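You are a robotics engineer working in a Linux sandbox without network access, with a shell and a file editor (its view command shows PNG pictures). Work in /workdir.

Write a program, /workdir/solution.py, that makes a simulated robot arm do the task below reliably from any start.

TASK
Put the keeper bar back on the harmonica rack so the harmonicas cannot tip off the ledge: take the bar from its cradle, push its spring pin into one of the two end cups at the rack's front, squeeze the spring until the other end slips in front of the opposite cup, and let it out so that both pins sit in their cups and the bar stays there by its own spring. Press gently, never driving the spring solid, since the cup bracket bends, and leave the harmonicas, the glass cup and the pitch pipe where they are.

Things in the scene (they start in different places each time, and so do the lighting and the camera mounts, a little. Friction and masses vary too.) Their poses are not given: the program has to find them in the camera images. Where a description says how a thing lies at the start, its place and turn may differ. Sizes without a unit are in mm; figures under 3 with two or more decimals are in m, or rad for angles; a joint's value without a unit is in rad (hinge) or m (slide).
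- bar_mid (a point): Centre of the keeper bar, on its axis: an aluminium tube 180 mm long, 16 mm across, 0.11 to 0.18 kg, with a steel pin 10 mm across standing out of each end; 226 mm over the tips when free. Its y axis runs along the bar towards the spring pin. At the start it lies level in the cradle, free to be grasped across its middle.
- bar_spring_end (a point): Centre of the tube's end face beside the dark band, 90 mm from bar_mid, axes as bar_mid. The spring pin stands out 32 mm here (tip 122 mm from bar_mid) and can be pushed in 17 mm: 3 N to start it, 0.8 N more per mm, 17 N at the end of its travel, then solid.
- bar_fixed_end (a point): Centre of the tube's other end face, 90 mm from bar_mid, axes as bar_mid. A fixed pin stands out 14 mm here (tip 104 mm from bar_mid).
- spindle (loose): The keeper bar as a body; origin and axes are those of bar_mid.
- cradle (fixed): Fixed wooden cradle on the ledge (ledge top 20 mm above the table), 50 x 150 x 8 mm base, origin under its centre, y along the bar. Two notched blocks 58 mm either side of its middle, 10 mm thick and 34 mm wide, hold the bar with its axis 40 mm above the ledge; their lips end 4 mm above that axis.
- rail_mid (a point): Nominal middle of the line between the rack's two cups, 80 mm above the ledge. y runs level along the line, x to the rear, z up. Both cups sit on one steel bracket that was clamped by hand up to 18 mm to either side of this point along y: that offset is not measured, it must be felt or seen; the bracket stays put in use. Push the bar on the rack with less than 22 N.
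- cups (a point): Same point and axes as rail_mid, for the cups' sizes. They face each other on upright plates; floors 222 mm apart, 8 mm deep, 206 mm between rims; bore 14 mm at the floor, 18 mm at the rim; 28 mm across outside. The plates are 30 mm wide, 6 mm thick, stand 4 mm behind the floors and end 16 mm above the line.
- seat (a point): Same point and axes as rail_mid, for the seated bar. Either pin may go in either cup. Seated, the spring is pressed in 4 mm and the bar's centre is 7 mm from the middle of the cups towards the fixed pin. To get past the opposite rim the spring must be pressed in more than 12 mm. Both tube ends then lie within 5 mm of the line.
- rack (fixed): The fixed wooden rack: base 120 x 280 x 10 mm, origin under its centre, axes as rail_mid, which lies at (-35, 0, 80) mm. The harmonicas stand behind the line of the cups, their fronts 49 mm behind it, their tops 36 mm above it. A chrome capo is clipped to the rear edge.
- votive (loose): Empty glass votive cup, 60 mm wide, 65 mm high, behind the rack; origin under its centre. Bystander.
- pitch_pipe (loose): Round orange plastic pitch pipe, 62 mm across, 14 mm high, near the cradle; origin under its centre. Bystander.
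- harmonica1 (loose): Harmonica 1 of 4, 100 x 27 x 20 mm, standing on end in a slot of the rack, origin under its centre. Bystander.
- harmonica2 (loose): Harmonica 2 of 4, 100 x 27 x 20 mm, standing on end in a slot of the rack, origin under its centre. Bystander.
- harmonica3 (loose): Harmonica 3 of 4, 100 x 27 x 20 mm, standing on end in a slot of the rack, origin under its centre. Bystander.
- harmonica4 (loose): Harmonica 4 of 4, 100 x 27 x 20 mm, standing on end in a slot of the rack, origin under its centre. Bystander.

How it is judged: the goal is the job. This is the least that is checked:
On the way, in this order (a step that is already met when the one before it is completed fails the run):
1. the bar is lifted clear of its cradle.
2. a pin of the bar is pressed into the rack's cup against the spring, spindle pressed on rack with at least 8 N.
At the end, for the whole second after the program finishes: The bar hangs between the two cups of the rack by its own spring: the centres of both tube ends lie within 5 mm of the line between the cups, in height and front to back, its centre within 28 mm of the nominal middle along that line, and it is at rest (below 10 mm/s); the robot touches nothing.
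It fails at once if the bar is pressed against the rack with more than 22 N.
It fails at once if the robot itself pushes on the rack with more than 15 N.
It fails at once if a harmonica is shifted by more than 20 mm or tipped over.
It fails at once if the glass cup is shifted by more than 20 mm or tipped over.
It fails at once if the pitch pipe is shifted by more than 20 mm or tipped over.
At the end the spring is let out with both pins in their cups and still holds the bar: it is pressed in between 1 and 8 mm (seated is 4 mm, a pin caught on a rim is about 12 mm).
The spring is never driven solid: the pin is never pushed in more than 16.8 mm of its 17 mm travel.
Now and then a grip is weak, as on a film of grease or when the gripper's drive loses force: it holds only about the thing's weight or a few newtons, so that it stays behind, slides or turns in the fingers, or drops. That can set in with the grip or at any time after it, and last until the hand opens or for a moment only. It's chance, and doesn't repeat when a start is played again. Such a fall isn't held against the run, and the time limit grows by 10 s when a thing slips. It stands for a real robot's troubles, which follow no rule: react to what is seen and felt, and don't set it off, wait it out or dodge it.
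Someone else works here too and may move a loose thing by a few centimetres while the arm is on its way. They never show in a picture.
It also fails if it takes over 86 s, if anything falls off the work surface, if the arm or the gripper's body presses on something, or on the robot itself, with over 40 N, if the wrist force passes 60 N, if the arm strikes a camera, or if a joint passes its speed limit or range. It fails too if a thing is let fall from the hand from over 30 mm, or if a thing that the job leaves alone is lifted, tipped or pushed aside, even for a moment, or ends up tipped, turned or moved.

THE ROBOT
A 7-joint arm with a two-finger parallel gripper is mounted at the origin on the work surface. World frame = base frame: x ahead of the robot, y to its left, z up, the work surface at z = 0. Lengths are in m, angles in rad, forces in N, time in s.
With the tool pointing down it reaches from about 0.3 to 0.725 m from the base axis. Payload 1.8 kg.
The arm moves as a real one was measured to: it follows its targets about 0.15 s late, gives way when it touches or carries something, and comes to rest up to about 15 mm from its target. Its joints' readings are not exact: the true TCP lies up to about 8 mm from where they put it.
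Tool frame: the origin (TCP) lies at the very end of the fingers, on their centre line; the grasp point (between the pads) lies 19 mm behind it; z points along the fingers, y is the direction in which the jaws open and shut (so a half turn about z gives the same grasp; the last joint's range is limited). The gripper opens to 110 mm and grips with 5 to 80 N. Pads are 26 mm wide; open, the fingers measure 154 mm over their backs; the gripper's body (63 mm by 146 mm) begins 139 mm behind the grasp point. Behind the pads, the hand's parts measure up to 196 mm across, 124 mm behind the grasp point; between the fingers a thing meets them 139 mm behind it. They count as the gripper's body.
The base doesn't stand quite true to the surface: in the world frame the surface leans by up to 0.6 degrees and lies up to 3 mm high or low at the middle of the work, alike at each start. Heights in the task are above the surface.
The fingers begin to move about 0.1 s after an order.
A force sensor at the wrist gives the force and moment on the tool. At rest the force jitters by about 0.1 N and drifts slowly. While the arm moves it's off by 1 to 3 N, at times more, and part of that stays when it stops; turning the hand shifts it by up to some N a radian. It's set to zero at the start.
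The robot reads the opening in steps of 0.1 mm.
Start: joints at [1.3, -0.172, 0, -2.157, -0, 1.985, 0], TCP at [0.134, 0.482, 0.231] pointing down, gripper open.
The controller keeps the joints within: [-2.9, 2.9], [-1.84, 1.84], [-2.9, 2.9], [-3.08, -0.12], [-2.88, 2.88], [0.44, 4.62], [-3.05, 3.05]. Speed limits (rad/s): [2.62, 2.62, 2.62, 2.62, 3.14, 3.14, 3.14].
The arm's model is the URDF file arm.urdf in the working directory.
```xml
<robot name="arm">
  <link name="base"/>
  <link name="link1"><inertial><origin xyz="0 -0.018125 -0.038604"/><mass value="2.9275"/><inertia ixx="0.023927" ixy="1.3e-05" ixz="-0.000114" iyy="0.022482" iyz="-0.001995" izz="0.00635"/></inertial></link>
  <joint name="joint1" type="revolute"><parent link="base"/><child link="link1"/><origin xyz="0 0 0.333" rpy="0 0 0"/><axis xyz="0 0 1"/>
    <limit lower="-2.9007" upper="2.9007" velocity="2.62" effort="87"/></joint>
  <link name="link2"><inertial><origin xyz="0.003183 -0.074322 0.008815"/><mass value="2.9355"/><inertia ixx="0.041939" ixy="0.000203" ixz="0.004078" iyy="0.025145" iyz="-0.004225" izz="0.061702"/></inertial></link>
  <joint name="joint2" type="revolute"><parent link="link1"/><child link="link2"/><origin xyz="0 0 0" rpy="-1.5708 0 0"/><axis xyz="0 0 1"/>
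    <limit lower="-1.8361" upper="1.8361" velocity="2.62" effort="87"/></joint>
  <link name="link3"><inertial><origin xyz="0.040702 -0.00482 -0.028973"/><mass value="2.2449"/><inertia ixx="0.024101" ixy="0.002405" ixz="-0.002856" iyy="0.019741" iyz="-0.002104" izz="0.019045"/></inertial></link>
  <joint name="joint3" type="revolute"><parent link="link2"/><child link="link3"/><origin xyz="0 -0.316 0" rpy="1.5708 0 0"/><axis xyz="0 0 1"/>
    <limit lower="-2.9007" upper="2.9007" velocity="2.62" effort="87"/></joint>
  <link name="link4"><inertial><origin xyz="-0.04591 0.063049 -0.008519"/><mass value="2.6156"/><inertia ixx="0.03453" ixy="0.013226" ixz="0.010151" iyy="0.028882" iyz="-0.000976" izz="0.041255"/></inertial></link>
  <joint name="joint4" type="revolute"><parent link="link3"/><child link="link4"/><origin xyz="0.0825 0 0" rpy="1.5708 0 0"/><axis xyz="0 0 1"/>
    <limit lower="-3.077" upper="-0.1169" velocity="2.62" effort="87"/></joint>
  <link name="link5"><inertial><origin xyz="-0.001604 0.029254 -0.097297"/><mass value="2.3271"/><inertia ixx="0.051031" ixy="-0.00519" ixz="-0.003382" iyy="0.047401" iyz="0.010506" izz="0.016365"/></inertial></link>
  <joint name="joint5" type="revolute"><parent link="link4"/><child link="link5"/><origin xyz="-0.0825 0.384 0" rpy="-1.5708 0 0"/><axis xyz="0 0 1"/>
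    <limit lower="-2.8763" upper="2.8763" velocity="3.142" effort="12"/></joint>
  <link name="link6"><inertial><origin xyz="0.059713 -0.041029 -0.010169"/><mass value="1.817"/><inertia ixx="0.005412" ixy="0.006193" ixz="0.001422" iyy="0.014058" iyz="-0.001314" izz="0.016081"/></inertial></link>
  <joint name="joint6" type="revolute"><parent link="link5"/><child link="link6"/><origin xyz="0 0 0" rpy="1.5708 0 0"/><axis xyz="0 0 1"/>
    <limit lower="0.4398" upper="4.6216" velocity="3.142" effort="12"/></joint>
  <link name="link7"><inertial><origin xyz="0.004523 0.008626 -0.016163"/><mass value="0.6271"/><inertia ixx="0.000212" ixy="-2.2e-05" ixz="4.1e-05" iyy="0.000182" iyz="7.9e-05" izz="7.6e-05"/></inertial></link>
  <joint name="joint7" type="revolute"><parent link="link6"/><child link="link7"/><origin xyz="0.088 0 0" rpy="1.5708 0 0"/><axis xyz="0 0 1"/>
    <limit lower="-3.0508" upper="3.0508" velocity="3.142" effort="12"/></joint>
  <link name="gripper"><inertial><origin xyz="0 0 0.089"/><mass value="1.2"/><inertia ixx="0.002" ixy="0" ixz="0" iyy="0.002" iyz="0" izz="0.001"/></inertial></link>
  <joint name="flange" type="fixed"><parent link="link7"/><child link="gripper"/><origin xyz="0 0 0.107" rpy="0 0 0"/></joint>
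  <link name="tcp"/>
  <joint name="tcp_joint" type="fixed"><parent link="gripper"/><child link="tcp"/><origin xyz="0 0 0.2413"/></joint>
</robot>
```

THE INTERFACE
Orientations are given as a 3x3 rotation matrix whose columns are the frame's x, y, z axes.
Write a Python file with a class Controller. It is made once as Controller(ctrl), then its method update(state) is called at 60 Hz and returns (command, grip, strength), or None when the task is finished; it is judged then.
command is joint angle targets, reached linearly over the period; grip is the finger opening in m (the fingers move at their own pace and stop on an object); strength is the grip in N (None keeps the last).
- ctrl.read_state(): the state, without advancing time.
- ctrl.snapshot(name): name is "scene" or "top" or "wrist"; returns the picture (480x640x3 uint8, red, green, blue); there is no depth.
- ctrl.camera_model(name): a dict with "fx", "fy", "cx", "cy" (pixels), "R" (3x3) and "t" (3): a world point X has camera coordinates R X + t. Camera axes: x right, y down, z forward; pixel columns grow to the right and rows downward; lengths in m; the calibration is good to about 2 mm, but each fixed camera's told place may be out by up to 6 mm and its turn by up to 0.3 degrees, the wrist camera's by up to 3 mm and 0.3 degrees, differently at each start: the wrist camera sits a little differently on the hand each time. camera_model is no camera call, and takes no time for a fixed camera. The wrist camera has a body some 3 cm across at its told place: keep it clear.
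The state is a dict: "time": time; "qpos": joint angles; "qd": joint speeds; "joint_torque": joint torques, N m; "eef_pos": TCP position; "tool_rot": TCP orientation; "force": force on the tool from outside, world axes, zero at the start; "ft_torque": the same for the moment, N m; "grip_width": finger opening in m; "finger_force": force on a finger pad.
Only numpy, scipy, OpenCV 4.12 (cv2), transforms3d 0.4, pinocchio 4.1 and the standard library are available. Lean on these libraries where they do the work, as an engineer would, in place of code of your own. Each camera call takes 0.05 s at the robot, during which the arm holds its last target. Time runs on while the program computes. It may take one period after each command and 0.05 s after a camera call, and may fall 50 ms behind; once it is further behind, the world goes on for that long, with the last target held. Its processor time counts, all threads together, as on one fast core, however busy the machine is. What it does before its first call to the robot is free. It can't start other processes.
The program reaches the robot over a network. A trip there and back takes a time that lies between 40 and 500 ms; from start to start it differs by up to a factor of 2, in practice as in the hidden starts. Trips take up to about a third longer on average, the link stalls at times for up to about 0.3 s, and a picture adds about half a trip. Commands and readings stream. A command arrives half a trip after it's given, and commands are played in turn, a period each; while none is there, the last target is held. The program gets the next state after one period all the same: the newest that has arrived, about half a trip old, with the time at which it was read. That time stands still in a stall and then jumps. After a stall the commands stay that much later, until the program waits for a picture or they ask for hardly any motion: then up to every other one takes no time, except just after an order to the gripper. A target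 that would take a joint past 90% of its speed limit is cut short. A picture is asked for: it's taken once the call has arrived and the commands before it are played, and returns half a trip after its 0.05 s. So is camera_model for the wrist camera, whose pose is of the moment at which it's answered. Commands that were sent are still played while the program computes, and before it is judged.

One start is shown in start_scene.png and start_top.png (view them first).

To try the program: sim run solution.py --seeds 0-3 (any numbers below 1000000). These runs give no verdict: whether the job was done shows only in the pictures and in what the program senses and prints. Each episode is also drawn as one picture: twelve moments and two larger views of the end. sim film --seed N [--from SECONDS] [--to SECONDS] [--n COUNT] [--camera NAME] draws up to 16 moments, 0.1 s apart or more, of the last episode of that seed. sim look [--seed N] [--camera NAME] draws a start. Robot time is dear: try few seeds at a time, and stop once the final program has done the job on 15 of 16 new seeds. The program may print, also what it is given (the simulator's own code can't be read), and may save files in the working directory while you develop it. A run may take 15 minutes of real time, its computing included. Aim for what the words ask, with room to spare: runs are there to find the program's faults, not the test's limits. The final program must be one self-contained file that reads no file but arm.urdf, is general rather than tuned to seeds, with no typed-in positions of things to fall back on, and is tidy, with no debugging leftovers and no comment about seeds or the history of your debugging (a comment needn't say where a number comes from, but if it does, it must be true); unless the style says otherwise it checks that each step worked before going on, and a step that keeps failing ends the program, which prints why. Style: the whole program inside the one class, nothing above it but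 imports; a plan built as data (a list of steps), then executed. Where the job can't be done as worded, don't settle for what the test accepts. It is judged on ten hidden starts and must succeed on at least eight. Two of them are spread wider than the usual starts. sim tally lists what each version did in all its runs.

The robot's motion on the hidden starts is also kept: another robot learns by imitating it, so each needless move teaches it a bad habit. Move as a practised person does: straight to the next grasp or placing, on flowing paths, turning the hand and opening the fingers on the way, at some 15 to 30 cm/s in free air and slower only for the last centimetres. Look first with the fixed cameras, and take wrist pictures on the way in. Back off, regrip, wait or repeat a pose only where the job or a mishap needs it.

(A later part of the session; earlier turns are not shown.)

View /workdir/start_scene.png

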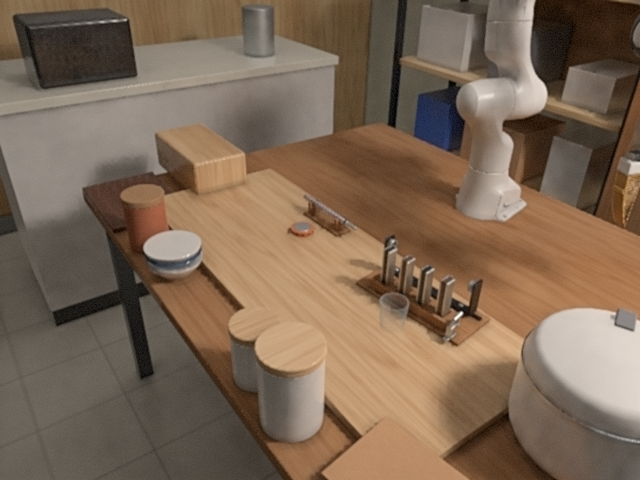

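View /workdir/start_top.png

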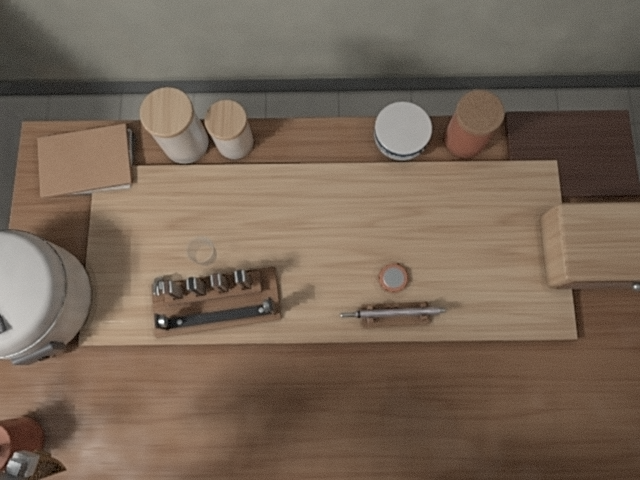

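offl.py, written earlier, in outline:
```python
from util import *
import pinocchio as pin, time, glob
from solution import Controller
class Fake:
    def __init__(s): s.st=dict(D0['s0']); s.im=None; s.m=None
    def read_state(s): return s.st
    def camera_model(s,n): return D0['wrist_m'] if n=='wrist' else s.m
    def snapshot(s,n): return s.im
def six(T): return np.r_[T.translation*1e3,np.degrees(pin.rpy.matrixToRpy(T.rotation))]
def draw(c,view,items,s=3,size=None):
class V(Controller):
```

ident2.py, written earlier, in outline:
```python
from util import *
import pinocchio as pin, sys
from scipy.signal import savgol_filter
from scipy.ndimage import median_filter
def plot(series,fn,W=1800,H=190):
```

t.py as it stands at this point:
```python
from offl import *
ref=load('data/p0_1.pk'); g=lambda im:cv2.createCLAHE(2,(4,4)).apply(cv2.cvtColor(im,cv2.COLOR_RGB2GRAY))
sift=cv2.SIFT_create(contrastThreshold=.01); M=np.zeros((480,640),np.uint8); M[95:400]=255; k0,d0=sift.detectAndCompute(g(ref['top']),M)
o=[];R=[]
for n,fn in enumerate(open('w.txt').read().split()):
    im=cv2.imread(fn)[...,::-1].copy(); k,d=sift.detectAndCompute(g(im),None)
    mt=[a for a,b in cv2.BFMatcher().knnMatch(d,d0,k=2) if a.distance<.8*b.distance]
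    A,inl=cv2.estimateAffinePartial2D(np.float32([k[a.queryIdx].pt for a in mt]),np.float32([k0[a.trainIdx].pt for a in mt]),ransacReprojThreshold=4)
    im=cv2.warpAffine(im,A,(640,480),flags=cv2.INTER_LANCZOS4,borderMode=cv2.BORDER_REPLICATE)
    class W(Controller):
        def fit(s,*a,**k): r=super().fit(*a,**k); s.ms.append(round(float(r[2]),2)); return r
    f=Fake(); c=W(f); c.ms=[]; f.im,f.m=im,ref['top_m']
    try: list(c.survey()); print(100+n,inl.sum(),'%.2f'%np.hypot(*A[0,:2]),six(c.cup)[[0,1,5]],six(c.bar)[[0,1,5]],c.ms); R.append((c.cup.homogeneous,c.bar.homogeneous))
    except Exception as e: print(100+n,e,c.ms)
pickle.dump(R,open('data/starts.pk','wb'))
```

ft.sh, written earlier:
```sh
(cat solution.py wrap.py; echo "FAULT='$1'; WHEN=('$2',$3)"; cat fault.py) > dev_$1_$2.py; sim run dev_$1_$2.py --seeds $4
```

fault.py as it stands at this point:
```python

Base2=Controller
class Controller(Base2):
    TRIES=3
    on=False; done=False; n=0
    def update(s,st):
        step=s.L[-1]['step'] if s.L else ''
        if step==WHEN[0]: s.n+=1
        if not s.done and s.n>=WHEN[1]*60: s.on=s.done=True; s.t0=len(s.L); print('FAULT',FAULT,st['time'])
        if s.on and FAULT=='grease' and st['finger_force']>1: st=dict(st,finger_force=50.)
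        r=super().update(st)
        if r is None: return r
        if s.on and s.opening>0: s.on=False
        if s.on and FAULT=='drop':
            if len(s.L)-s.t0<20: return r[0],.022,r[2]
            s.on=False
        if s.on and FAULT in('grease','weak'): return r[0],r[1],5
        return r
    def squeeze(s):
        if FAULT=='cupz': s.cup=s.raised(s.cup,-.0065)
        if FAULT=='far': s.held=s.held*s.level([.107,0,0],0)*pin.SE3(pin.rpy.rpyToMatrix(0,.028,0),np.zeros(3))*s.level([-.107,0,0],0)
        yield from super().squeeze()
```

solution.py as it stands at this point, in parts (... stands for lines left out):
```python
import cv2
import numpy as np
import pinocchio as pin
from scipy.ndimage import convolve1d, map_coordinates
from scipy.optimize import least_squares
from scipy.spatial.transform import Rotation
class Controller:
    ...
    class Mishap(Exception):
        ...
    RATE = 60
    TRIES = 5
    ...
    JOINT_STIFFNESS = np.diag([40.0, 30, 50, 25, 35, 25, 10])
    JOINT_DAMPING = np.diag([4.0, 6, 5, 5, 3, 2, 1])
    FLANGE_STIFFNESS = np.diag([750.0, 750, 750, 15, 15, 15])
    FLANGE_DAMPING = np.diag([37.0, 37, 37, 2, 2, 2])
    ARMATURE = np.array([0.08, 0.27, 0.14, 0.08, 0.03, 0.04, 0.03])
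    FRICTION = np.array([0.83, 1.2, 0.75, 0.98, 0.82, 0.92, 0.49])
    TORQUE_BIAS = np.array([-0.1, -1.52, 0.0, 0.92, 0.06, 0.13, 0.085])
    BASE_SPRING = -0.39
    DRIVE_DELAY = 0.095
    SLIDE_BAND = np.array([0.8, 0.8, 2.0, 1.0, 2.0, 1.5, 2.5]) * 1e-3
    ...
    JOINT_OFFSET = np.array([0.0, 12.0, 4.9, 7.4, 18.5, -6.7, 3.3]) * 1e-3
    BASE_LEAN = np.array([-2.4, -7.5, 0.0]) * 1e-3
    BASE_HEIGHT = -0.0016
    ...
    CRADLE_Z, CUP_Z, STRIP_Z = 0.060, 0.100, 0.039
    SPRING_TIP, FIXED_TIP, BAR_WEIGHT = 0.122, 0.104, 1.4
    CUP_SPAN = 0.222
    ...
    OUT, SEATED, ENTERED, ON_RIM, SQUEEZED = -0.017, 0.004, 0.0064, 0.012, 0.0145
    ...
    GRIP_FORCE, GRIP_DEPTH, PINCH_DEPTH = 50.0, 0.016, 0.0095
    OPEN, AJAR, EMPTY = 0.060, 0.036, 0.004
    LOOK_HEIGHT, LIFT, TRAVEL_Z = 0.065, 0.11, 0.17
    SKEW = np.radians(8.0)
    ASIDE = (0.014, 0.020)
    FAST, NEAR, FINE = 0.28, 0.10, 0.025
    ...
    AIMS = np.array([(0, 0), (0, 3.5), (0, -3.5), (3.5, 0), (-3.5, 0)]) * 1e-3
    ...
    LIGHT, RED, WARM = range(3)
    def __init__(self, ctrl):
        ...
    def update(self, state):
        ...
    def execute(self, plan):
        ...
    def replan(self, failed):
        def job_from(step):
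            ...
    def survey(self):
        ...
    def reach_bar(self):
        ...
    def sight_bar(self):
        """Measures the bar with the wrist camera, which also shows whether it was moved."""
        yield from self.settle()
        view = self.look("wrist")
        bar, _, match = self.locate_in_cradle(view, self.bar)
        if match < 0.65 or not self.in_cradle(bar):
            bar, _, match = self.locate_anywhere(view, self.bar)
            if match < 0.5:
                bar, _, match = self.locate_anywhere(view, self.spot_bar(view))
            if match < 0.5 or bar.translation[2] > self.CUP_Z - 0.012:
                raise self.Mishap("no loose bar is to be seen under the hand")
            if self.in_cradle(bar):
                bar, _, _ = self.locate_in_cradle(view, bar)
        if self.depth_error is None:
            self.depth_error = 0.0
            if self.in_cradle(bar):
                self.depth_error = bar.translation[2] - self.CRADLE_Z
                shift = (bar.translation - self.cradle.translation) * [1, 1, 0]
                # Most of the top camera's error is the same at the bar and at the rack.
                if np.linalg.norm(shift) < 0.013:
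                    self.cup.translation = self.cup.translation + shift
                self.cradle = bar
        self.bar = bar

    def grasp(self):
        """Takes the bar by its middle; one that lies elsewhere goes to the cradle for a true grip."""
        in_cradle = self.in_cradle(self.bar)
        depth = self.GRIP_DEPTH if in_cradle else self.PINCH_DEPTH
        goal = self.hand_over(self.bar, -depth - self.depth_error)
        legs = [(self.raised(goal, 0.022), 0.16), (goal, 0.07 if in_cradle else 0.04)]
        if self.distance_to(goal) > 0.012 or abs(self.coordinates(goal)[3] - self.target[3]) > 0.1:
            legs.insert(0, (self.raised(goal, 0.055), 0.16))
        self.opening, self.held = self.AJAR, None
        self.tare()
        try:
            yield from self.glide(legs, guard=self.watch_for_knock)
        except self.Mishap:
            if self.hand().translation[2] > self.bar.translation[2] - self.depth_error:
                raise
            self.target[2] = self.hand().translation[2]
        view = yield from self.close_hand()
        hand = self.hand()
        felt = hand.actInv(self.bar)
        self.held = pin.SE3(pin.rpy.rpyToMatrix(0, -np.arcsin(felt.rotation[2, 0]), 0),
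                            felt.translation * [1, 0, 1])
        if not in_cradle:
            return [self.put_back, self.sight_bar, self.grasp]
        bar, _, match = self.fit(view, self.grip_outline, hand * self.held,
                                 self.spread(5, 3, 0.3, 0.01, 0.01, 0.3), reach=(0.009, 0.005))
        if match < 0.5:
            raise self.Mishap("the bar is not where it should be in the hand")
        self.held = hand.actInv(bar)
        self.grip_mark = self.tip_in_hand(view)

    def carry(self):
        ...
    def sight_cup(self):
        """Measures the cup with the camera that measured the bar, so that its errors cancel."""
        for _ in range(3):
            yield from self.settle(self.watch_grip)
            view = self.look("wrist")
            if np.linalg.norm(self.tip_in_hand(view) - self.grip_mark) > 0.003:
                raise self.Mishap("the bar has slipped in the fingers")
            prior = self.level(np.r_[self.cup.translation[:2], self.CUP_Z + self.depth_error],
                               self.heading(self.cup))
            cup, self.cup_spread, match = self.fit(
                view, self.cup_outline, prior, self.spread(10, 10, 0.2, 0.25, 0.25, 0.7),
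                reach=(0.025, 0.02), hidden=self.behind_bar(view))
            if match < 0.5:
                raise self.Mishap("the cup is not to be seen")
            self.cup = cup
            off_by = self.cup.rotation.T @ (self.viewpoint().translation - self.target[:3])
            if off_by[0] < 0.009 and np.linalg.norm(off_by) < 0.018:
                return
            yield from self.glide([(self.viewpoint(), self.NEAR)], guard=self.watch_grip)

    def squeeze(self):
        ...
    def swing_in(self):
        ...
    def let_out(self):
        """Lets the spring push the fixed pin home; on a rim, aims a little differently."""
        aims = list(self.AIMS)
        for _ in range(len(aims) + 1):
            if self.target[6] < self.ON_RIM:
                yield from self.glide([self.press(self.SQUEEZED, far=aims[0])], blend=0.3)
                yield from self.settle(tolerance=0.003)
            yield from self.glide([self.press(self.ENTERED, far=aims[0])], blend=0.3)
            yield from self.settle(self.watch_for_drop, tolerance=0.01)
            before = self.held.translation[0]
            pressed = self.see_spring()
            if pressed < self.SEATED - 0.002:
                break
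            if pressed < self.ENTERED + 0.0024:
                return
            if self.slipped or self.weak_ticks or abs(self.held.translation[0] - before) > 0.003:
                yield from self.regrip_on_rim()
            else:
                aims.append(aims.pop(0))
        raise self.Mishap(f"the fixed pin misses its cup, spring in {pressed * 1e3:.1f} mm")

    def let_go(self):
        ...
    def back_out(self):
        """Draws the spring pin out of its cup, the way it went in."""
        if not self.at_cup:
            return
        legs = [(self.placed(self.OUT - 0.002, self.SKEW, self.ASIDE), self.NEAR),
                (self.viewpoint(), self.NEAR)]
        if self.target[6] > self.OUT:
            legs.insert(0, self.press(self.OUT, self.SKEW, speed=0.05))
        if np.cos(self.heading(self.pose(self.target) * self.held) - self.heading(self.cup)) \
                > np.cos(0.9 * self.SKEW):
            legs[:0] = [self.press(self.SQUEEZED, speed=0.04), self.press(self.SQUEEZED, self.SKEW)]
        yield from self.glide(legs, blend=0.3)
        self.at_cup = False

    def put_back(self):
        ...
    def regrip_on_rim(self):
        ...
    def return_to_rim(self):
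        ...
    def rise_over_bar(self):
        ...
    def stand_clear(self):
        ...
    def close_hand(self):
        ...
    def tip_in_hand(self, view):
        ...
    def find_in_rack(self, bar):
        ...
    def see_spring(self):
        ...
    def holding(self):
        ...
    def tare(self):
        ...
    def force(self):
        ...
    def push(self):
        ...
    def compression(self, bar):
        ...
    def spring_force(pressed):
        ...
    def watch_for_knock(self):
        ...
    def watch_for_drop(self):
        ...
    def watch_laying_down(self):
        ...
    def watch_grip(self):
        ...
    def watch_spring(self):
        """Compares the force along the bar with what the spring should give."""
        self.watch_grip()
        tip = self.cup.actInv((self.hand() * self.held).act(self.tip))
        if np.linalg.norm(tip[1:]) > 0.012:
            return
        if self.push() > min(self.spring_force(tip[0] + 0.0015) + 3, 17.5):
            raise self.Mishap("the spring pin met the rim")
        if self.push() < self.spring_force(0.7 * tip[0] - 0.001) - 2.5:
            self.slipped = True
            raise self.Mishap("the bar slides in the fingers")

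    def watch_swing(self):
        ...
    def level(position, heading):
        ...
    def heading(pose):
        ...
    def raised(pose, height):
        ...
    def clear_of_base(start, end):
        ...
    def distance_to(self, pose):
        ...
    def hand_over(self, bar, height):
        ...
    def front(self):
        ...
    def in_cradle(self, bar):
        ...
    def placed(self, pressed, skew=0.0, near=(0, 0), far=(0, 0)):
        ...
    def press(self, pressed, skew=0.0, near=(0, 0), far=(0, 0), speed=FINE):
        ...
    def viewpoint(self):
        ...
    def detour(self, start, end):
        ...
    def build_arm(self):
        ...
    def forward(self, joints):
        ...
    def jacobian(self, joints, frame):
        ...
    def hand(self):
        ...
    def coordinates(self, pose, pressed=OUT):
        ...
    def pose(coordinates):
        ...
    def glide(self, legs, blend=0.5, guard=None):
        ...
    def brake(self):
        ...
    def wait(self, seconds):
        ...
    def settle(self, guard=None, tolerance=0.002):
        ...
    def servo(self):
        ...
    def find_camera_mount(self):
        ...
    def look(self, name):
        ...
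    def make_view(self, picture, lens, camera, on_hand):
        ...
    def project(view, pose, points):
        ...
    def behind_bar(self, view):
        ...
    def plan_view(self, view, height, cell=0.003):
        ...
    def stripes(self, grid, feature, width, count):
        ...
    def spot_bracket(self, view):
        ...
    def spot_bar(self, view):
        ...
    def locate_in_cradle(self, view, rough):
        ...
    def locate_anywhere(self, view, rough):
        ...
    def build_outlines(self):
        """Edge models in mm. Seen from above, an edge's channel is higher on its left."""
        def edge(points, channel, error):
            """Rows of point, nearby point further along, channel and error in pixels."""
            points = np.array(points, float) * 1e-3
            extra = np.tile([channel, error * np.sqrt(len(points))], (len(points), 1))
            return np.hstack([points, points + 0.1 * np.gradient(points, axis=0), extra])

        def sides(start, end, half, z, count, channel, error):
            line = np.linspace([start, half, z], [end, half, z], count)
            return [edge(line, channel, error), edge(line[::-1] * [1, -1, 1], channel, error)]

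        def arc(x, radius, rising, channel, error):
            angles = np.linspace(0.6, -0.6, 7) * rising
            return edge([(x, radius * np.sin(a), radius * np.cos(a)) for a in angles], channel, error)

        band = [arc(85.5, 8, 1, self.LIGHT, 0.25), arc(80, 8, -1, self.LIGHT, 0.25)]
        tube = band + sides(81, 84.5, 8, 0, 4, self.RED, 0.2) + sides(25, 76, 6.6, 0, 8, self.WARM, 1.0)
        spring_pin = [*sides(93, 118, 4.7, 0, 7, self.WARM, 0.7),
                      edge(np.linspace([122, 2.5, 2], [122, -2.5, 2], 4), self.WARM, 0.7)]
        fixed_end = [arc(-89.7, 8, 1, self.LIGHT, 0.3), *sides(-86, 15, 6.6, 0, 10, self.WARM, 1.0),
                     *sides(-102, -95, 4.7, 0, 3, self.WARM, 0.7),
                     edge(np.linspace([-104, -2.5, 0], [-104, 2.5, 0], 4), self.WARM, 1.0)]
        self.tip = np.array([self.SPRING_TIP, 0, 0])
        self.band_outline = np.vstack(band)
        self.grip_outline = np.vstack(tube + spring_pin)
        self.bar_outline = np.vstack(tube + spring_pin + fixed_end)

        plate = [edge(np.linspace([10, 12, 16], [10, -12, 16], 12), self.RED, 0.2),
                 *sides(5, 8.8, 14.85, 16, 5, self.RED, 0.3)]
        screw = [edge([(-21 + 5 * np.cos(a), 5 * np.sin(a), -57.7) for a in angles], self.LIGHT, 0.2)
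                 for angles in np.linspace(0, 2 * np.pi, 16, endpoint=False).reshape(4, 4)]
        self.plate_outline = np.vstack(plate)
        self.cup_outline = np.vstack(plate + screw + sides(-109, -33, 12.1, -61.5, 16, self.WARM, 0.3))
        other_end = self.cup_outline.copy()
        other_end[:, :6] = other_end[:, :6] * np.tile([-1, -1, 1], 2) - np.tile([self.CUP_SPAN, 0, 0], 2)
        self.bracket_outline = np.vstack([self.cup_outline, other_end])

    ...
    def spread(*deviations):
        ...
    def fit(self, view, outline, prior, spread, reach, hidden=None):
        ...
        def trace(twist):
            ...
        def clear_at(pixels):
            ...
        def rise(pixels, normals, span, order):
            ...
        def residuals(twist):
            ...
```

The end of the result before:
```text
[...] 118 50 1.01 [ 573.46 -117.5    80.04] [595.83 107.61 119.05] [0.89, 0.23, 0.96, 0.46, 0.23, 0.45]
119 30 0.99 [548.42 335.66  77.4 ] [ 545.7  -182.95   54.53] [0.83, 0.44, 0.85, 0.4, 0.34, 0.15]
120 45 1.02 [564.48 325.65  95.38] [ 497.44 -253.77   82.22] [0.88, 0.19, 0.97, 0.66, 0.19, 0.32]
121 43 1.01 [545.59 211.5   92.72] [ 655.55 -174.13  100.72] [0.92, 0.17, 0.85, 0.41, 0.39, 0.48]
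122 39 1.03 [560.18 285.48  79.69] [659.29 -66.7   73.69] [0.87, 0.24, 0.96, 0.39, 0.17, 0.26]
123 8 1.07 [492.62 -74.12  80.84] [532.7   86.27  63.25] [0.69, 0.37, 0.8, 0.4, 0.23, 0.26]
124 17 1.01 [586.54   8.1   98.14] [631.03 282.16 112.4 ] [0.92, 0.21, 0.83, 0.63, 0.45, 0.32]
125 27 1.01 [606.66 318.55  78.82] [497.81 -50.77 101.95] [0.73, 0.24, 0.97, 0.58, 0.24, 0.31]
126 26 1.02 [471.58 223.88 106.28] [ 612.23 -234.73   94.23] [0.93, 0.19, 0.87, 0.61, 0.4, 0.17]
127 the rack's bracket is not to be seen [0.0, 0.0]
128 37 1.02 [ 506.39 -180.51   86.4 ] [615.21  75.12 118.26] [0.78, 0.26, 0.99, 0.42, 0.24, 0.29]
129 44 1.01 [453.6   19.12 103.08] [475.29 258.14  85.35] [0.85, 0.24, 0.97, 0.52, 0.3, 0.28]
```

```bash
cd /workdir; python - <<'E'
s=open('solution.py').read()
def R(a,b):
    global s
    assert s.count(a)==1,(s.count(a),a); s=s.replace(a,b)
R("""            if match < 0.5:
                bar, _, match = self.locate_anywhere(view, self.spot_bar(view))
""","""            if match < 0.6:
                other, _, other_match = self.locate_anywhere(view, self.spot_bar(view))
                if other_match > match:
                    bar, match = other, other_match
""")
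open('solution.py','w').write(s)
E
sed -i 's/TRIES=2/TRIES=3/' wrap.py; cat solution.py wrap.py > dev.py; for s in 127 122 113 119; do sim run dev.py --seeds $s | grep -v "tip\|drawn\|^1 run"; done
```

```text
seed 127: ran (20.73 s, 0.29 s of it while the program computed)
  peaks (forces smoothed over 0.04 s; joint_speed as a share of its limit): {'wrist_N': 14.89, 'joint_speed': 0.27}
  printed:
    lag 0.303
    7.3 s: the grip is weak, gripping again
    14.7 seen c=14.1 F= [-14.    2.3  -0.1]
    17.1 seen c=6.8 F= [-8.2  0.8 -0.1]
    final c=4.1
    The bar is seated in both cups.
    /workdir/data/r_012.pk
seed 122: ran (19.57 s, 0.48 s of it while the program computed)
  peaks (forces smoothed over 0.04 s; joint_speed as a share of its limit): {'wrist_N': 14.63, 'joint_speed': 0.35}
  printed:
    lag 0.270
    13.6 seen c=13.0 F= [-13.2   1.5  -0. ]
    16.0 seen c=6.9 F= [-8.1  0.   0.2]
    final c=4.0
    The bar is seated in both cups.
    /workdir/data/r_013.pk
seed 113: ran (17.93 s, 0.39 s of it while the program computed)
  peaks (forces smoothed over 0.04 s; joint_speed as a share of its limit): {'wrist_N': 14.47, 'joint_speed': 0.27}
  printed:
    lag 0.237
    12.2 seen c=14.5 F= [-14.2   1.8   0.1]
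    14.5 seen c=7.0 F= [-7.8  0.4  0.1]
    final c=4.8
    The bar is seated in both cups.
    /workdir/data/r_014.pk
seed 119: ran (19.21 s, 0.47 s of it while the program computed)
  peaks (forces smoothed over 0.04 s; joint_speed as a share of its limit): {'wrist_N': 14.5, 'joint_speed': 0.28}
  printed:
    lag 0.228
    13.5 seen c=14.0 F= [-13.8   1.5  -0.2]
    15.8 seen c=7.1 F= [-7.7 -0.3  0.2]
    final c=4.5
    The bar is seated in both cups.
    /workdir/data/r_015.pk
```

```bash
cd /workdir; python - <<'E'
s=open('fault.py').read()
s=s.replace("FAULT=='grease' and st['finger_force']>1","FAULT in('grease','slick') and st['grip_width']<.016")
s=s.replace("        return r\n    def squeeze","        if s.on and FAULT=='slick' and st['grip_width']>.004: return r[0],.0149,5\n        return r\n    def squeeze")
s=s.replace("if s.on and FAULT in('grease','weak'): return","if s.on and FAULT=='slick' and abs(st['force'][2]-s.L[0]['force'][2])>99: s.on=False\n        if s.on and FAULT in('grease','weak'): return")
s+='''    flipped=False
    def grasp(s):
        r=yield from super().grasp()
        if FAULT=='flip' and not s.flipped:
            s.flipped=True; a=s.pose(s.target); b=s.cradle*s.level([0,0,0],np.pi)*s.held.inverse()
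            yield from s.glide([(s.raised(a,.03),.1),(s.raised(a,.11),.2),(s.raised(b,.11),.2),(s.raised(b,.08),.2)])
            return [s.put_back,s.sight_bar,s.grasp]
        return r
'''
open('fault.py','w').write(s)
E
(sh ft.sh slick sight_cup 0.01 10; sh ft.sh slick swing_in 0.95 11; sh ft.sh flip x 0 12) | grep -v "tip\|^1 run"
cat > t.py <<'E'
from offl import *
from ident2 import plot
from scipy.ndimage import gaussian_filter1d as gf
S=[]
for n in range(12,16):
    d=load(f'data/r_{n:03d}.pk'); cup=pin.SE3([f for f in d['F'] if f['name']=='cup_outline'][-1]['pose']); I=cup.inverse().homogeneous; out={}
    for l in d['L']:
        H=I@l['hand']; w=l['grip_width']/2
        pts=[(x,s*(w+t),z,1) for x in(-.013,.013) for s in(-1,1) for t,z in((.004,0),(.014,.04),(.022,.08))]
        if l['finger_force']>1: pts+=[(x,y,.008,1) for x in np.linspace(-.104,.122,12) for y in(-.008,.008)]
        P=(np.array(pts)@H.T)[:,:3]; lo,hi=np.array([-.111-.125,-.085,-.08]),np.array([-.111+.135,-.049,.036])
        out[l['step']]=min(out.get(l['step'],9),np.linalg.norm(np.maximum(0,np.maximum(lo-P,P-hi)),axis=1).min())
    print(n,{k:round(v*1e3) for k,v in out.items()})
    t=np.array([l['time'] for l in d['L']]); p=np.array([l['hand'][:3,3] for l in d['L']]); tg=np.arange(0,t[-1],.02); v=np.linalg.norm(gf(np.stack([np.interp(tg,t,p[:,i]) for i in range(3)],1),2,axis=0,order=1)/.02,axis=1); S.append((f'speed {n}',tg,[v]))
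plot(S,'m.png')
E
python t.py
```

View /workdir/m.png

```text
seed 10: ran (33.85 s, 0.69 s of it while the program computed)
  peaks (forces smoothed over 0.04 s; joint_speed as a share of its limit): {'wrist_N': 14.9, 'joint_speed': 0.3}
  printed:
    lag 0.203
    6.9 s: the grip is weak, gripping again
    FAULT slick 10.3833
    12.8 s, squeeze: the bar slides in the fingers
    28.2 seen c=13.9 F= [-14.1   1.7  -0. ]
    30.4 seen c=7.3 F= [-8.8 -0.1  0.1]
    final c=4.2
    The bar is seated in both cups.
    /workdir/data/r_016.pk
seed 10 drawn, picture: /workdir/pics/film_25_10.png
seed 11: ran (19.11 s, 0.41 s of it while the program computed)
  peaks (forces smoothed over 0.04 s; joint_speed as a share of its limit): {'wrist_N': 14.3, 'joint_speed': 0.28}
  printed:
    lag 0.237
    12.7 seen c=15.2 F= [-13.9   1.6  -0.1]
    FAULT slick 13.6083
    15.5 seen c=5.2 F= [2.7 0.8 1.8]
    final c=4.2
    The bar is seated in both cups.
    /workdir/data/r_017.pk
seed 11 drawn, picture: /workdir/pics/film_26_11.png
seed 12: ran (27.87 s, 0.68 s of it while the program computed)
  peaks (forces smoothed over 0.04 s; joint_speed as a share of its limit): {'wrist_N': 14.72, 'joint_speed': 0.39}
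  printed:
    lag 0.287
    FAULT flip 0.2833
    21.9 seen c=14.3 F= [-14.3  -1.9   0.1]
    24.3 seen c=6.8 F= [-8.  -0.1 -0.1]
    final c=4.0
    The bar is seated in both cups.
    /workdir/data/r_018.pk
seed 12 drawn, picture: /workdir/pics/film_27_12.png
12 {'survey': 458, 'reach_bar': 124, 'sight_bar': 184, 'grasp': 102, 'carry': 77, 'sight_cup': 80, 'squeeze': 38, 'swing_in': 30, 'let_out': 28, 'let_go': 14, '': 39}
13 {'survey': 463, 'reach_bar': 35, 'sight_bar': 78, 'grasp': 78, 'carry': 27, 'sight_cup': 78, 'squeeze': 39, 'swing_in': 31, 'let_out': 29, 'let_go': 16, '': 40}
14 {'survey': 399, 'reach_bar': 70, 'sight_bar': 126, 'grasp': 15, 'carry': 12, 'sight_cup': 81, 'squeeze': 39, 'swing_in': 30, 'let_out': 28, 'let_go': 17, '': 41}
15 {'survey': 441, 'reach_bar': 110, 'sight_bar': 230, 'grasp': 170, 'carry': 33, 'sight_cup': 80, 'squeeze': 39, 'swing_in': 29, 'let_out': 28, 'let_go': 17, '': 40}
```

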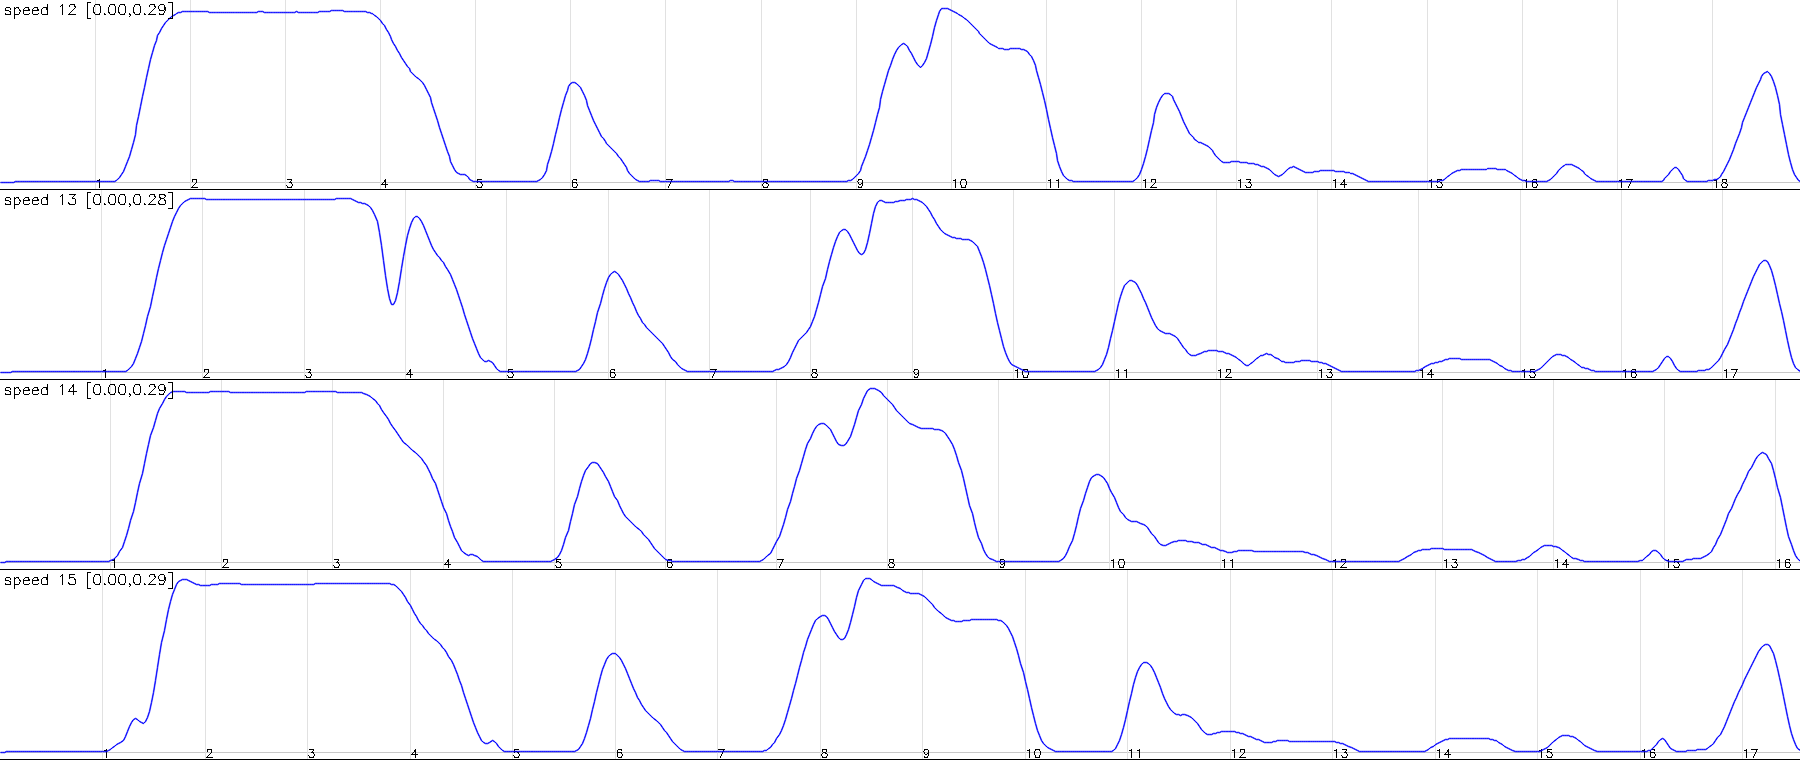

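```bash
cd /workdir; python - <<'E'
s=open('solution.py').read()
def R(a,b):
    global s
    assert s.count(a)==1,(s.count(a),a); s=s.replace(a,b)
a=s.index("        legs = [(self.placed(self.OUT - 0.002, self.SKEW, self.ASIDE), self.NEAR),"); b=s.index("        yield from self.glide(legs, blend=0.3)\n        self.at_cup = False")
s=s[:a]+'''        legs = []
        turn = self.heading(self.pose(self.target) * self.held) - self.heading(self.cup)
        if np.cos(turn) > np.cos(0.9 * self.SKEW):
            if self.target[6] < self.ON_RIM:
                legs.append(self.press(self.SQUEEZED))
            legs.append(self.press(self.SQUEEZED, self.SKEW))
        if legs or self.target[6] > self.OUT:
            legs.append(self.press(self.OUT, self.SKEW, speed=0.05))
        legs += [(self.placed(self.OUT - 0.002, self.SKEW, self.ASIDE), self.NEAR),
                 (self.viewpoint(), self.NEAR)]
'''+s[b:]
R("                yield from self.settle(tolerance=0.003)\n","                yield from self.wait(self.lag + 0.3)\n")
R("""            yield from self.glide([(self.viewpoint(), self.NEAR)], guard=self.watch_grip)
""","""            yield from self.glide([(self.viewpoint(), self.NEAR)], guard=self.watch_grip)
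        raise self.Mishap("the pictures do not agree on where the cup is")
""")
R("if self.push() < self.spring_force(0.7 * tip[0] - 0.001) - 2.5:","if tip[0] > 0.002 and self.push() < self.spring_force(0.7 * tip[0] - 0.001) - 2.5:")
open('solution.py','w').write(s)
E
cat > t.py <<'E'
from offl import *
c=Controller(Fake())
for n in (2,3,4,5,7,12,13,14,15,18):
    d=load(f'data/r_{n:03d}.pk'); L=[l for l in d['L'] if 'c' in l]; S=[l for l in L if l['step']=='squeeze' and np.linalg.norm(l['tip'][1:])<.012]; W=[l for l in L if l['step']=='swing_in']
    E=[l for l in S if -.0095<l['c']<-.0065]
    print(n,'rim margin %.1f'%min(min(c.spring_force(l['c']+.0015)+3,17.5)+l['f'][0] for l in S),'slide margin %.1f'%min(-l['f'][0]-c.spring_force(.7*l['c']-.001)+2.5 for l in S if l['c']>.002),'swing c %.1f..%.1f'%(1e3*min(l['c'] for l in W if abs(l['far'][1])<.02),1e3*max(l['c'] for l in W)),'F %.1f..%.1f'%(min(-l['f'][0] for l in W),max(-l['f'][0] for l in W)),'lat %.1f'%max(abs(l['f'][1]) for l in W),'entry',1e3*np.mean([l['tip'][1:]-[np.sign(l['far'][1])*(.0144-l['c'])*.139,0] for l in E],0),'far',W[-1]['far'][1:]*1e3,[round(f['match'],2) for f in d['F'] if d['P'][f['pic']]['on_hand']][-10:])
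E
python t.py | sed 's/np.float64//g'; sed -n 1,330p solution.py; awk 'length>104' solution.py; wc -l solution.py
```

```text
2 rim margin 2.4 slide margin 3.5 swing c 15.0..15.2 F 14.0..14.8 lat 1.7 entry [-0.34  0.1 ] far [ 1.37 -0.35] [(0.94), (0.91), (0.9), (0.98), (0.78), (0.93), (1.0), (1.0), (1.0), (0.93)]
3 rim margin 2.1 slide margin 3.4 swing c 14.3..14.6 F 14.1..15.2 lat 1.7 entry [-0.57 -0.77] far [-0.38  0.58] [(0.86), (0.91), (0.83), (0.92), (0.96), (1.0), (0.85), (1.0), (0.89), (1.0)]
4 rim margin 2.7 slide margin 2.8 swing c 14.8..14.8 F 13.3..14.3 lat 2.1 entry [-0.77 -0.62] far [-0.69 -0.13] [(0.9), (0.9), (0.9), (0.98), (0.94), (0.93), (0.83), (1.0), (0.78), (1.0)]
5 rim margin 2.7 slide margin 3.4 swing c 14.6..14.9 F 13.8..14.8 lat 2.1 entry [-0.51 -0.1 ] far [ 1.88 -0.12] [(0.9), (0.9), (0.9), (0.98), (0.87), (1.0), (1.0), (1.0), (1.0), (1.0)]
7 rim margin 2.4 slide margin 3.3 swing c 14.7..14.7 F 14.2..15.1 lat 1.5 entry [ 0.01 -0.28] far [-0.57 -0.18] [(0.89), (0.89), (0.9), (1.0), (0.91), (1.0), (1.0), (1.0), (1.0), (1.0)]
12 rim margin 2.7 slide margin 3.3 swing c 14.7..14.9 F 13.9..15.1 lat 2.6 entry [ 0.81 -0.13] far [ 3.3  -0.35] [(0.91), (0.91), (0.91), (1.0), (0.86), (1.0), (0.86), (1.0), (0.96), (1.0)]
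13 rim margin 2.2 slide margin 2.7 swing c 14.3..14.7 F 13.2..14.7 lat 2.3 entry [-0.41  0.26] far [ 2.07 -0.13] [(0.92), (0.92), (0.9), (0.98), (1.0), (0.93), (1.0), (1.0), (1.0), (1.0)]
14 rim margin 2.4 slide margin 3.3 swing c 14.8..15.1 F 13.8..14.4 lat 2.0 entry [ 0.16 -0.09] far [ 1.29 -0.21] [(0.82), (0.83), (0.91), (0.95), (0.91), (0.93), (1.0), (0.93), (1.0), (1.0)]
15 rim margin 2.4 slide margin 3.1 swing c 14.5..14.8 F 13.6..14.5 lat 2.1 entry [-0.78 -0.09] far [ 0.64 -0.11] [(0.85), (0.87), (0.9), (0.98), (1.0), (1.0), (1.0), (1.0), (1.0), (1.0)]
18 rim margin 2.1 slide margin 3.4 swing c 14.9..15.0 F 14.1..15.0 lat 2.6 entry [-0.44  0.43] far [-2.16  0.  ] [(0.88), (0.88), (0.85), (0.89), (0.82), (1.0), (1.0), (1.0), (0.82), (1.0)]
import cv2
import numpy as np
import pinocchio as pin
from scipy.ndimage import convolve1d, map_coordinates
from scipy.optimize import least_squares
from scipy.spatial.transform import Rotation


class Controller:
    """Takes the keeper bar from its cradle and springs it into the rack's two cups.

    Poses are pinocchio SE3 in a frame in which the work surface is level at z = 0.
      hand: at the TCP, x towards the wrist camera, z up the fingers.
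      bar:  at the tube's centre, x towards the spring pin, z up.
      cup:  at the floor of the cup that takes the spring pin, x into that cup, z up.
    """

    class Mishap(Exception):
        """A step did not work; the message says why."""

    RATE = 60
    TRIES = 5

    # The arm, as identified from its joint torques: an impedance at the joints and the flange.
    JOINT_STIFFNESS = np.diag([40.0, 30, 50, 25, 35, 25, 10])
    JOINT_DAMPING = np.diag([4.0, 6, 5, 5, 3, 2, 1])
    FLANGE_STIFFNESS = np.diag([750.0, 750, 750, 15, 15, 15])
    FLANGE_DAMPING = np.diag([37.0, 37, 37, 2, 2, 2])
    ARMATURE = np.array([0.08, 0.27, 0.14, 0.08, 0.03, 0.04, 0.03])
    FRICTION = np.array([0.83, 1.2, 0.75, 0.98, 0.82, 0.92, 0.49])
    TORQUE_BIAS = np.array([-0.1, -1.52, 0.0, 0.92, 0.06, 0.13, 0.085])
    BASE_SPRING = -0.39
    DRIVE_DELAY = 0.095
    SLIDE_BAND = np.array([0.8, 0.8, 2.0, 1.0, 2.0, 1.5, 2.5]) * 1e-3
    # Errors of the joint readings and lean of the base, calibrated with the wrist camera.
    JOINT_OFFSET = np.array([0.0, 12.0, 4.9, 7.4, 18.5, -6.7, 3.3]) * 1e-3
    BASE_LEAN = np.array([-2.4, -7.5, 0.0]) * 1e-3
    BASE_HEIGHT = -0.0016

    # The things.
    CRADLE_Z, CUP_Z, STRIP_Z = 0.060, 0.100, 0.039
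    SPRING_TIP, FIXED_TIP, BAR_WEIGHT = 0.122, 0.104, 1.4
    CUP_SPAN = 0.222
    # How far the spring is pressed in; a negative value is the tip's distance from the floor.
    OUT, SEATED, ENTERED, ON_RIM, SQUEEZED = -0.017, 0.004, 0.0064, 0.012, 0.0145

    # The way of working.
    GRIP_FORCE, GRIP_DEPTH, PINCH_DEPTH = 50.0, 0.016, 0.0095
    OPEN, AJAR, EMPTY = 0.060, 0.036, 0.004
    LOOK_HEIGHT, LIFT, TRAVEL_Z = 0.065, 0.11, 0.17
    SKEW = np.radians(8.0)
    ASIDE = (0.014, 0.020)
    FAST, NEAR, FINE = 0.28, 0.10, 0.025
    # Aims (to the front, up) that are tried in turn when a pin meets a rim.
    AIMS = np.array([(0, 0), (0, 3.5), (0, -3.5), (3.5, 0), (-3.5, 0)]) * 1e-3

    # Picture channels in which an edge is sought.
    LIGHT, RED, WARM = range(3)

    def __init__(self, ctrl):
        cv2.setNumThreads(1)
        self.ctrl = ctrl
        self.build_arm()
        self.build_outlines()
        self.state = ctrl.read_state()
        self.find_camera_mount()
        self.joints = self.state["qpos"].copy()
        self.home = self.hand()
        self.target = self.coordinates(self.home)
        self.history = [self.joints] * max(3, round(self.lag * self.RATE))
        self.sliding, self.trim = np.zeros(7), np.zeros(7)
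        self.opening = self.state["grip_width"]
        self.tare()
        self.bar = self.cradle = self.cup = self.cup_spread = self.first_light = None
        self.held = self.grip_mark = self.depth_error = None
        self.at_cup = self.slipped = False
        self.weak_ticks = self.rim_hits = 0
        self.job = [self.survey, self.reach_bar, self.sight_bar, self.grasp, self.carry,
                    self.sight_cup, self.squeeze, self.swing_in, self.let_out, self.let_go]
        self.running = self.execute(list(self.job))

    def update(self, state):
        self.state = state
        weak = state["finger_force"] < 0.7 * self.GRIP_FORCE
        self.weak_ticks = self.weak_ticks + 1 if weak else 0
        try:
            next(self.running)
        except StopIteration:
            return None
        return self.servo(), self.opening, self.GRIP_FORCE

    # ---------------------------------------------------------------- the plan

    def execute(self, plan):
        """Runs the steps in turn. A step may return steps to insert; a mishap makes a new plan."""
        failures = {}
        while plan:
            step = plan.pop(0)
            try:
                plan[:0] = (yield from step()) or []
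            except self.Mishap as mishap:
                name = step.__name__
                failures[name] = failures.get(name, 0) + 1
                print(f"{self.state['time']:.1f} s, {name}: {mishap}")
                yield from self.brake()
                if failures[name] >= self.TRIES:
                    print(f"Giving up: {name} keeps failing ({mishap}).")
                    return
                plan = self.replan(step)
        print("The bar is seated in both cups.")

    def replan(self, failed):
        def job_from(step):
            return self.job[self.job.index(step):]

        if failed == self.survey:
            return job_from(self.survey)
        if failed == self.let_go and not self.slipped and self.compression(self.bar) > self.SEATED:
            return [self.return_to_rim] + job_from(self.let_out)
        if self.holding():
            if failed == self.squeeze and not self.slipped:
                self.rim_hits += 1
                return [self.back_out] + job_from(self.sight_cup)
            return [self.back_out, self.put_back] + job_from(self.sight_bar)
        still_over_bar = np.linalg.norm((self.hand().translation - self.bar.translation)[:2]) < 0.05
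        if still_over_bar and failed in (self.grasp, self.carry, self.put_back):
            return [self.rise_over_bar] + job_from(self.sight_bar)
        return [self.stand_clear] + job_from(self.survey)

    # ---------------------------------------------------------------- the steps

    def survey(self):
        """Finds the bracket and the bar roughly in the top camera's picture."""
        yield
        view = self.look("top")
        if self.cup is None:
            self.cup = self.spot_bracket(view)
        self.bar = self.spot_bar(view)
        if self.cradle is None:
            self.cradle = self.bar

    def reach_bar(self):
        self.opening = self.OPEN
        goal = self.hand_over(self.bar, self.LOOK_HEIGHT)
        middle, end = self.clear_of_base(self.target[:3], goal.translation), goal.translation
        above = end + (middle - end) * min(1.0, 0.07 / np.linalg.norm(middle - end))
        middle[2], above[2] = max(middle[2], self.TRAVEL_Z), self.TRAVEL_Z
        yield from self.glide([(middle, self.FAST), (above, self.FAST), (goal, 0.18)], blend=0.7)

    def sight_bar(self):
        """Measures the bar with the wrist camera, which also shows whether it was moved."""
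        yield from self.settle()
        view = self.look("wrist")
        bar, _, match = self.locate_in_cradle(view, self.bar)
        if match < 0.65 or not self.in_cradle(bar):
            bar, _, match = self.locate_anywhere(view, self.bar)
            if match < 0.6:
                other, _, other_match = self.locate_anywhere(view, self.spot_bar(view))
                if other_match > match:
                    bar, match = other, other_match
            if match < 0.5 or bar.translation[2] > self.CUP_Z - 0.012:
                raise self.Mishap("no loose bar is to be seen under the hand")
            if self.in_cradle(bar):
                bar, _, _ = self.locate_in_cradle(view, bar)
        if self.depth_error is None:
            self.depth_error = 0.0
            if self.in_cradle(bar):
                self.depth_error = bar.translation[2] - self.CRADLE_Z
                shift = (bar.translation - self.cradle.translation) * [1, 1, 0]
                # Most of the top camera's error is the same at the bar and at the rack.
                if np.linalg.norm(shift) < 0.013:
                    self.cup.translation = self.cup.translation + shift
                self.cradle = bar
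        self.bar = bar

    def grasp(self):
        """Takes the bar by its middle; one that lies elsewhere goes to the cradle for a true grip."""
        in_cradle = self.in_cradle(self.bar)
        depth = self.GRIP_DEPTH if in_cradle else self.PINCH_DEPTH
        goal = self.hand_over(self.bar, -depth - self.depth_error)
        legs = [(self.raised(goal, 0.022), 0.16), (goal, 0.07 if in_cradle else 0.04)]
        if self.distance_to(goal) > 0.012 or abs(self.coordinates(goal)[3] - self.target[3]) > 0.1:
            legs.insert(0, (self.raised(goal, 0.055), 0.16))
        self.opening, self.held = self.AJAR, None
        self.tare()
        try:
            yield from self.glide(legs, guard=self.watch_for_knock)
        except self.Mishap:
            if self.hand().translation[2] > self.bar.translation[2] - self.depth_error:
                raise
            self.target[2] = self.hand().translation[2]
        view = yield from self.close_hand()
        hand = self.hand()
        felt = hand.actInv(self.bar)
        self.held = pin.SE3(pin.rpy.rpyToMatrix(0, -np.arcsin(felt.rotation[2, 0]), 0),
                            felt.translation * [1, 0, 1])
        if not in_cradle:
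            return [self.put_back, self.sight_bar, self.grasp]
        bar, _, match = self.fit(view, self.grip_outline, hand * self.held,
                                 self.spread(5, 3, 0.3, 0.01, 0.01, 0.3), reach=(0.009, 0.005))
        if match < 0.5:
            raise self.Mishap("the bar is not where it should be in the hand")
        self.held = hand.actInv(bar)
        self.grip_mark = self.tip_in_hand(view)

    def carry(self):
        """Lifts the bar and takes it round the harmonicas to a place in front of the cup."""
        if self.cup.rotation[:, 0] @ self.bar.rotation[:, 0] < 0:
            self.cup = self.cup * self.level([-self.CUP_SPAN, 0, 0], np.pi)
        start, goal = self.pose(self.target), self.viewpoint()
        yield from self.glide([(self.raised(start, 0.025), 0.12), (self.raised(start, self.LIFT), 0.24),
                               (self.detour(start, goal), self.FAST), (goal, 0.22)],
                              blend=0.6, guard=self.watch_grip)

    def sight_cup(self):
        """Measures the cup with the camera that measured the bar, so that its errors cancel."""
        for _ in range(3):
            yield from self.settle(self.watch_grip)
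            view = self.look("wrist")
            if np.linalg.norm(self.tip_in_hand(view) - self.grip_mark) > 0.003:
                raise self.Mishap("the bar has slipped in the fingers")
            prior = self.level(np.r_[self.cup.translation[:2], self.CUP_Z + self.depth_error],
                               self.heading(self.cup))
            cup, self.cup_spread, match = self.fit(
                view, self.cup_outline, prior, self.spread(10, 10, 0.2, 0.25, 0.25, 0.7),
                reach=(0.025, 0.02), hidden=self.behind_bar(view))
            if match < 0.5:
                raise self.Mishap("the cup is not to be seen")
            self.cup = cup
            off_by = self.cup.rotation.T @ (self.viewpoint().translation - self.target[:3])
            if off_by[0] < 0.009 and np.linalg.norm(off_by) < 0.018:
                return
            yield from self.glide([(self.viewpoint(), self.NEAR)], guard=self.watch_grip)
        raise self.Mishap("the pictures do not agree on where the cup is")

    def squeeze(self):
        """Puts the spring pin into its cup, the far end askew, and presses the spring in."""
        aim = self.AIMS[self.rim_hits % len(self.AIMS)] / 2
        self.cup = self.cup * self.level([0, self.front() * aim[0], aim[1]], 0)
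        self.tare()
        self.at_cup = True
        yield from self.glide([(self.placed(self.OUT - 0.002, self.SKEW, self.ASIDE), 0.14),
                               (self.placed(self.OUT, self.SKEW, aim), 0.07),
                               self.press(-0.002, self.SKEW, near=aim, speed=0.03),
                               self.press(self.SQUEEZED, self.SKEW, speed=0.017)],
                              blend=0.4, guard=self.watch_spring)
        yield from self.settle(self.watch_spring, tolerance=0.004)
        pressed = self.see_spring()
        if abs(pressed - self.SQUEEZED) > 0.004:
            self.slipped = True
            raise self.Mishap(f"the spring is pressed in {pressed * 1e3:.1f} mm")

    def swing_in(self):
        """Turns the bar about the spring pin until the fixed pin faces the other cup."""
        yield from self.glide([self.press(self.SQUEEZED, self.SKEW * share)
                               for share in (0.9, 0.6, 0.3, 0.0)], blend=0.35, guard=self.watch_swing)
        yield from self.wait(0.1)

    def let_out(self):
        """Lets the spring push the fixed pin home; on a rim, aims a little differently."""
        aims = list(self.AIMS)
        for _ in range(len(aims) + 1):
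            if self.target[6] < self.ON_RIM:
                yield from self.glide([self.press(self.SQUEEZED, far=aims[0])], blend=0.3)
                yield from self.wait(self.lag + 0.3)
            yield from self.glide([self.press(self.ENTERED, far=aims[0])], blend=0.3)
            yield from self.settle(self.watch_for_drop, tolerance=0.01)
            before = self.held.translation[0]
            pressed = self.see_spring()
            if pressed < self.SEATED - 0.002:
                break
            if pressed < self.ENTERED + 0.0024:
                return
            if self.slipped or self.weak_ticks or abs(self.held.translation[0] - before) > 0.003:
                yield from self.regrip_on_rim()
            else:
                aims.append(aims.pop(0))
        raise self.Mishap(f"the fixed pin misses its cup, spring in {pressed * 1e3:.1f} mm")

    def let_go(self):
        """Lets the spring out to its seat, opens the hand, rises, and checks that the bar stays."""
        seat = self.pose(self.target) * self.held
        seat = seat * self.level([self.SEATED - self.compression(seat), 0, 0], 0)
        yield from self.glide([(seat * self.held.inverse(), self.FINE, -0.001)], blend=0.25)
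        self.bar, self.opening, self.slipped = seat, self.AJAR, False
        yield from self.wait(0.15)
        yield from self.glide([(self.hand_over(seat, 0.01), self.NEAR),
                               (self.hand_over(seat, self.LOOK_HEIGHT), 0.2)])
        yield from self.settle()
        self.bar = self.find_in_rack(seat)
        pressed = self.compression(self.bar)
        if not 0.001 < pressed < 0.008:
            raise self.Mishap(f"the bar is not seated, spring in {pressed * 1e3:.1f} mm")

    # ---------------------------------------------------------------- steps after a mishap

    def back_out(self):
        """Draws the spring pin out of its cup, the way it went in."""
        if not self.at_cup:
            return
        legs = []
        turn = self.heading(self.pose(self.target) * self.held) - self.heading(self.cup)
        if np.cos(turn) > np.cos(0.9 * self.SKEW):
            if self.target[6] < self.ON_RIM:
                legs.append(self.press(self.SQUEEZED))
            legs.append(self.press(self.SQUEEZED, self.SKEW))
        if legs or self.target[6] > self.OUT:
            legs.append(self.press(self.OUT, self.SKEW, speed=0.05))
        legs += [(self.placed(self.OUT - 0.002, self.SKEW, self.ASIDE), self.NEAR),
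                 (self.viewpoint(), self.NEAR)]
        yield from self.glide(legs, blend=0.3)
        self.at_cup = False

    def put_back(self):
        """Lays the bar in its cradle and lets go of it, for a fresh grip."""
        self.watch_for_drop()
        start = self.pose(self.target)
        carried = start * self.held
        turn = 0 if carried.rotation[:, 0] @ self.cradle.rotation[:, 0] > 0 else np.pi
        self.bar = self.cradle * self.level([0, 0, 0], turn)
        goal = self.bar * self.held.inverse()
        legs = []
        if self.distance_to(goal) > 0.005:
            if np.linalg.norm(self.cup.actInv(carried.act(self.tip))) < 0.02:
                start = carried * self.level([-0.015, 0, 0], 0) * self.held.inverse()
                legs.append((start, 0.04))
            rise = goal.translation[2] + self.LIFT - start.translation[2]
            if rise > 0.03 and (self.distance_to(goal) > 0.03 or start.translation[2] < 0.08):
                legs.append((self.raised(start, rise), 0.15))
            if self.distance_to(goal) > 0.1:
        self.held = self.held * self.level([(self.hand() * self.held).actInv(bar).translation[0], 0, 0], 0)
                   for stripe in self.stripes(grid, grey, 0.014, 2 if first else 4) for turn in (0, np.pi)]
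        other_end[:, :6] = other_end[:, :6] * np.tile([-1, -1, 1], 2) - np.tile([self.CUP_SPAN, 0, 0], 2)
895 solution.py
```

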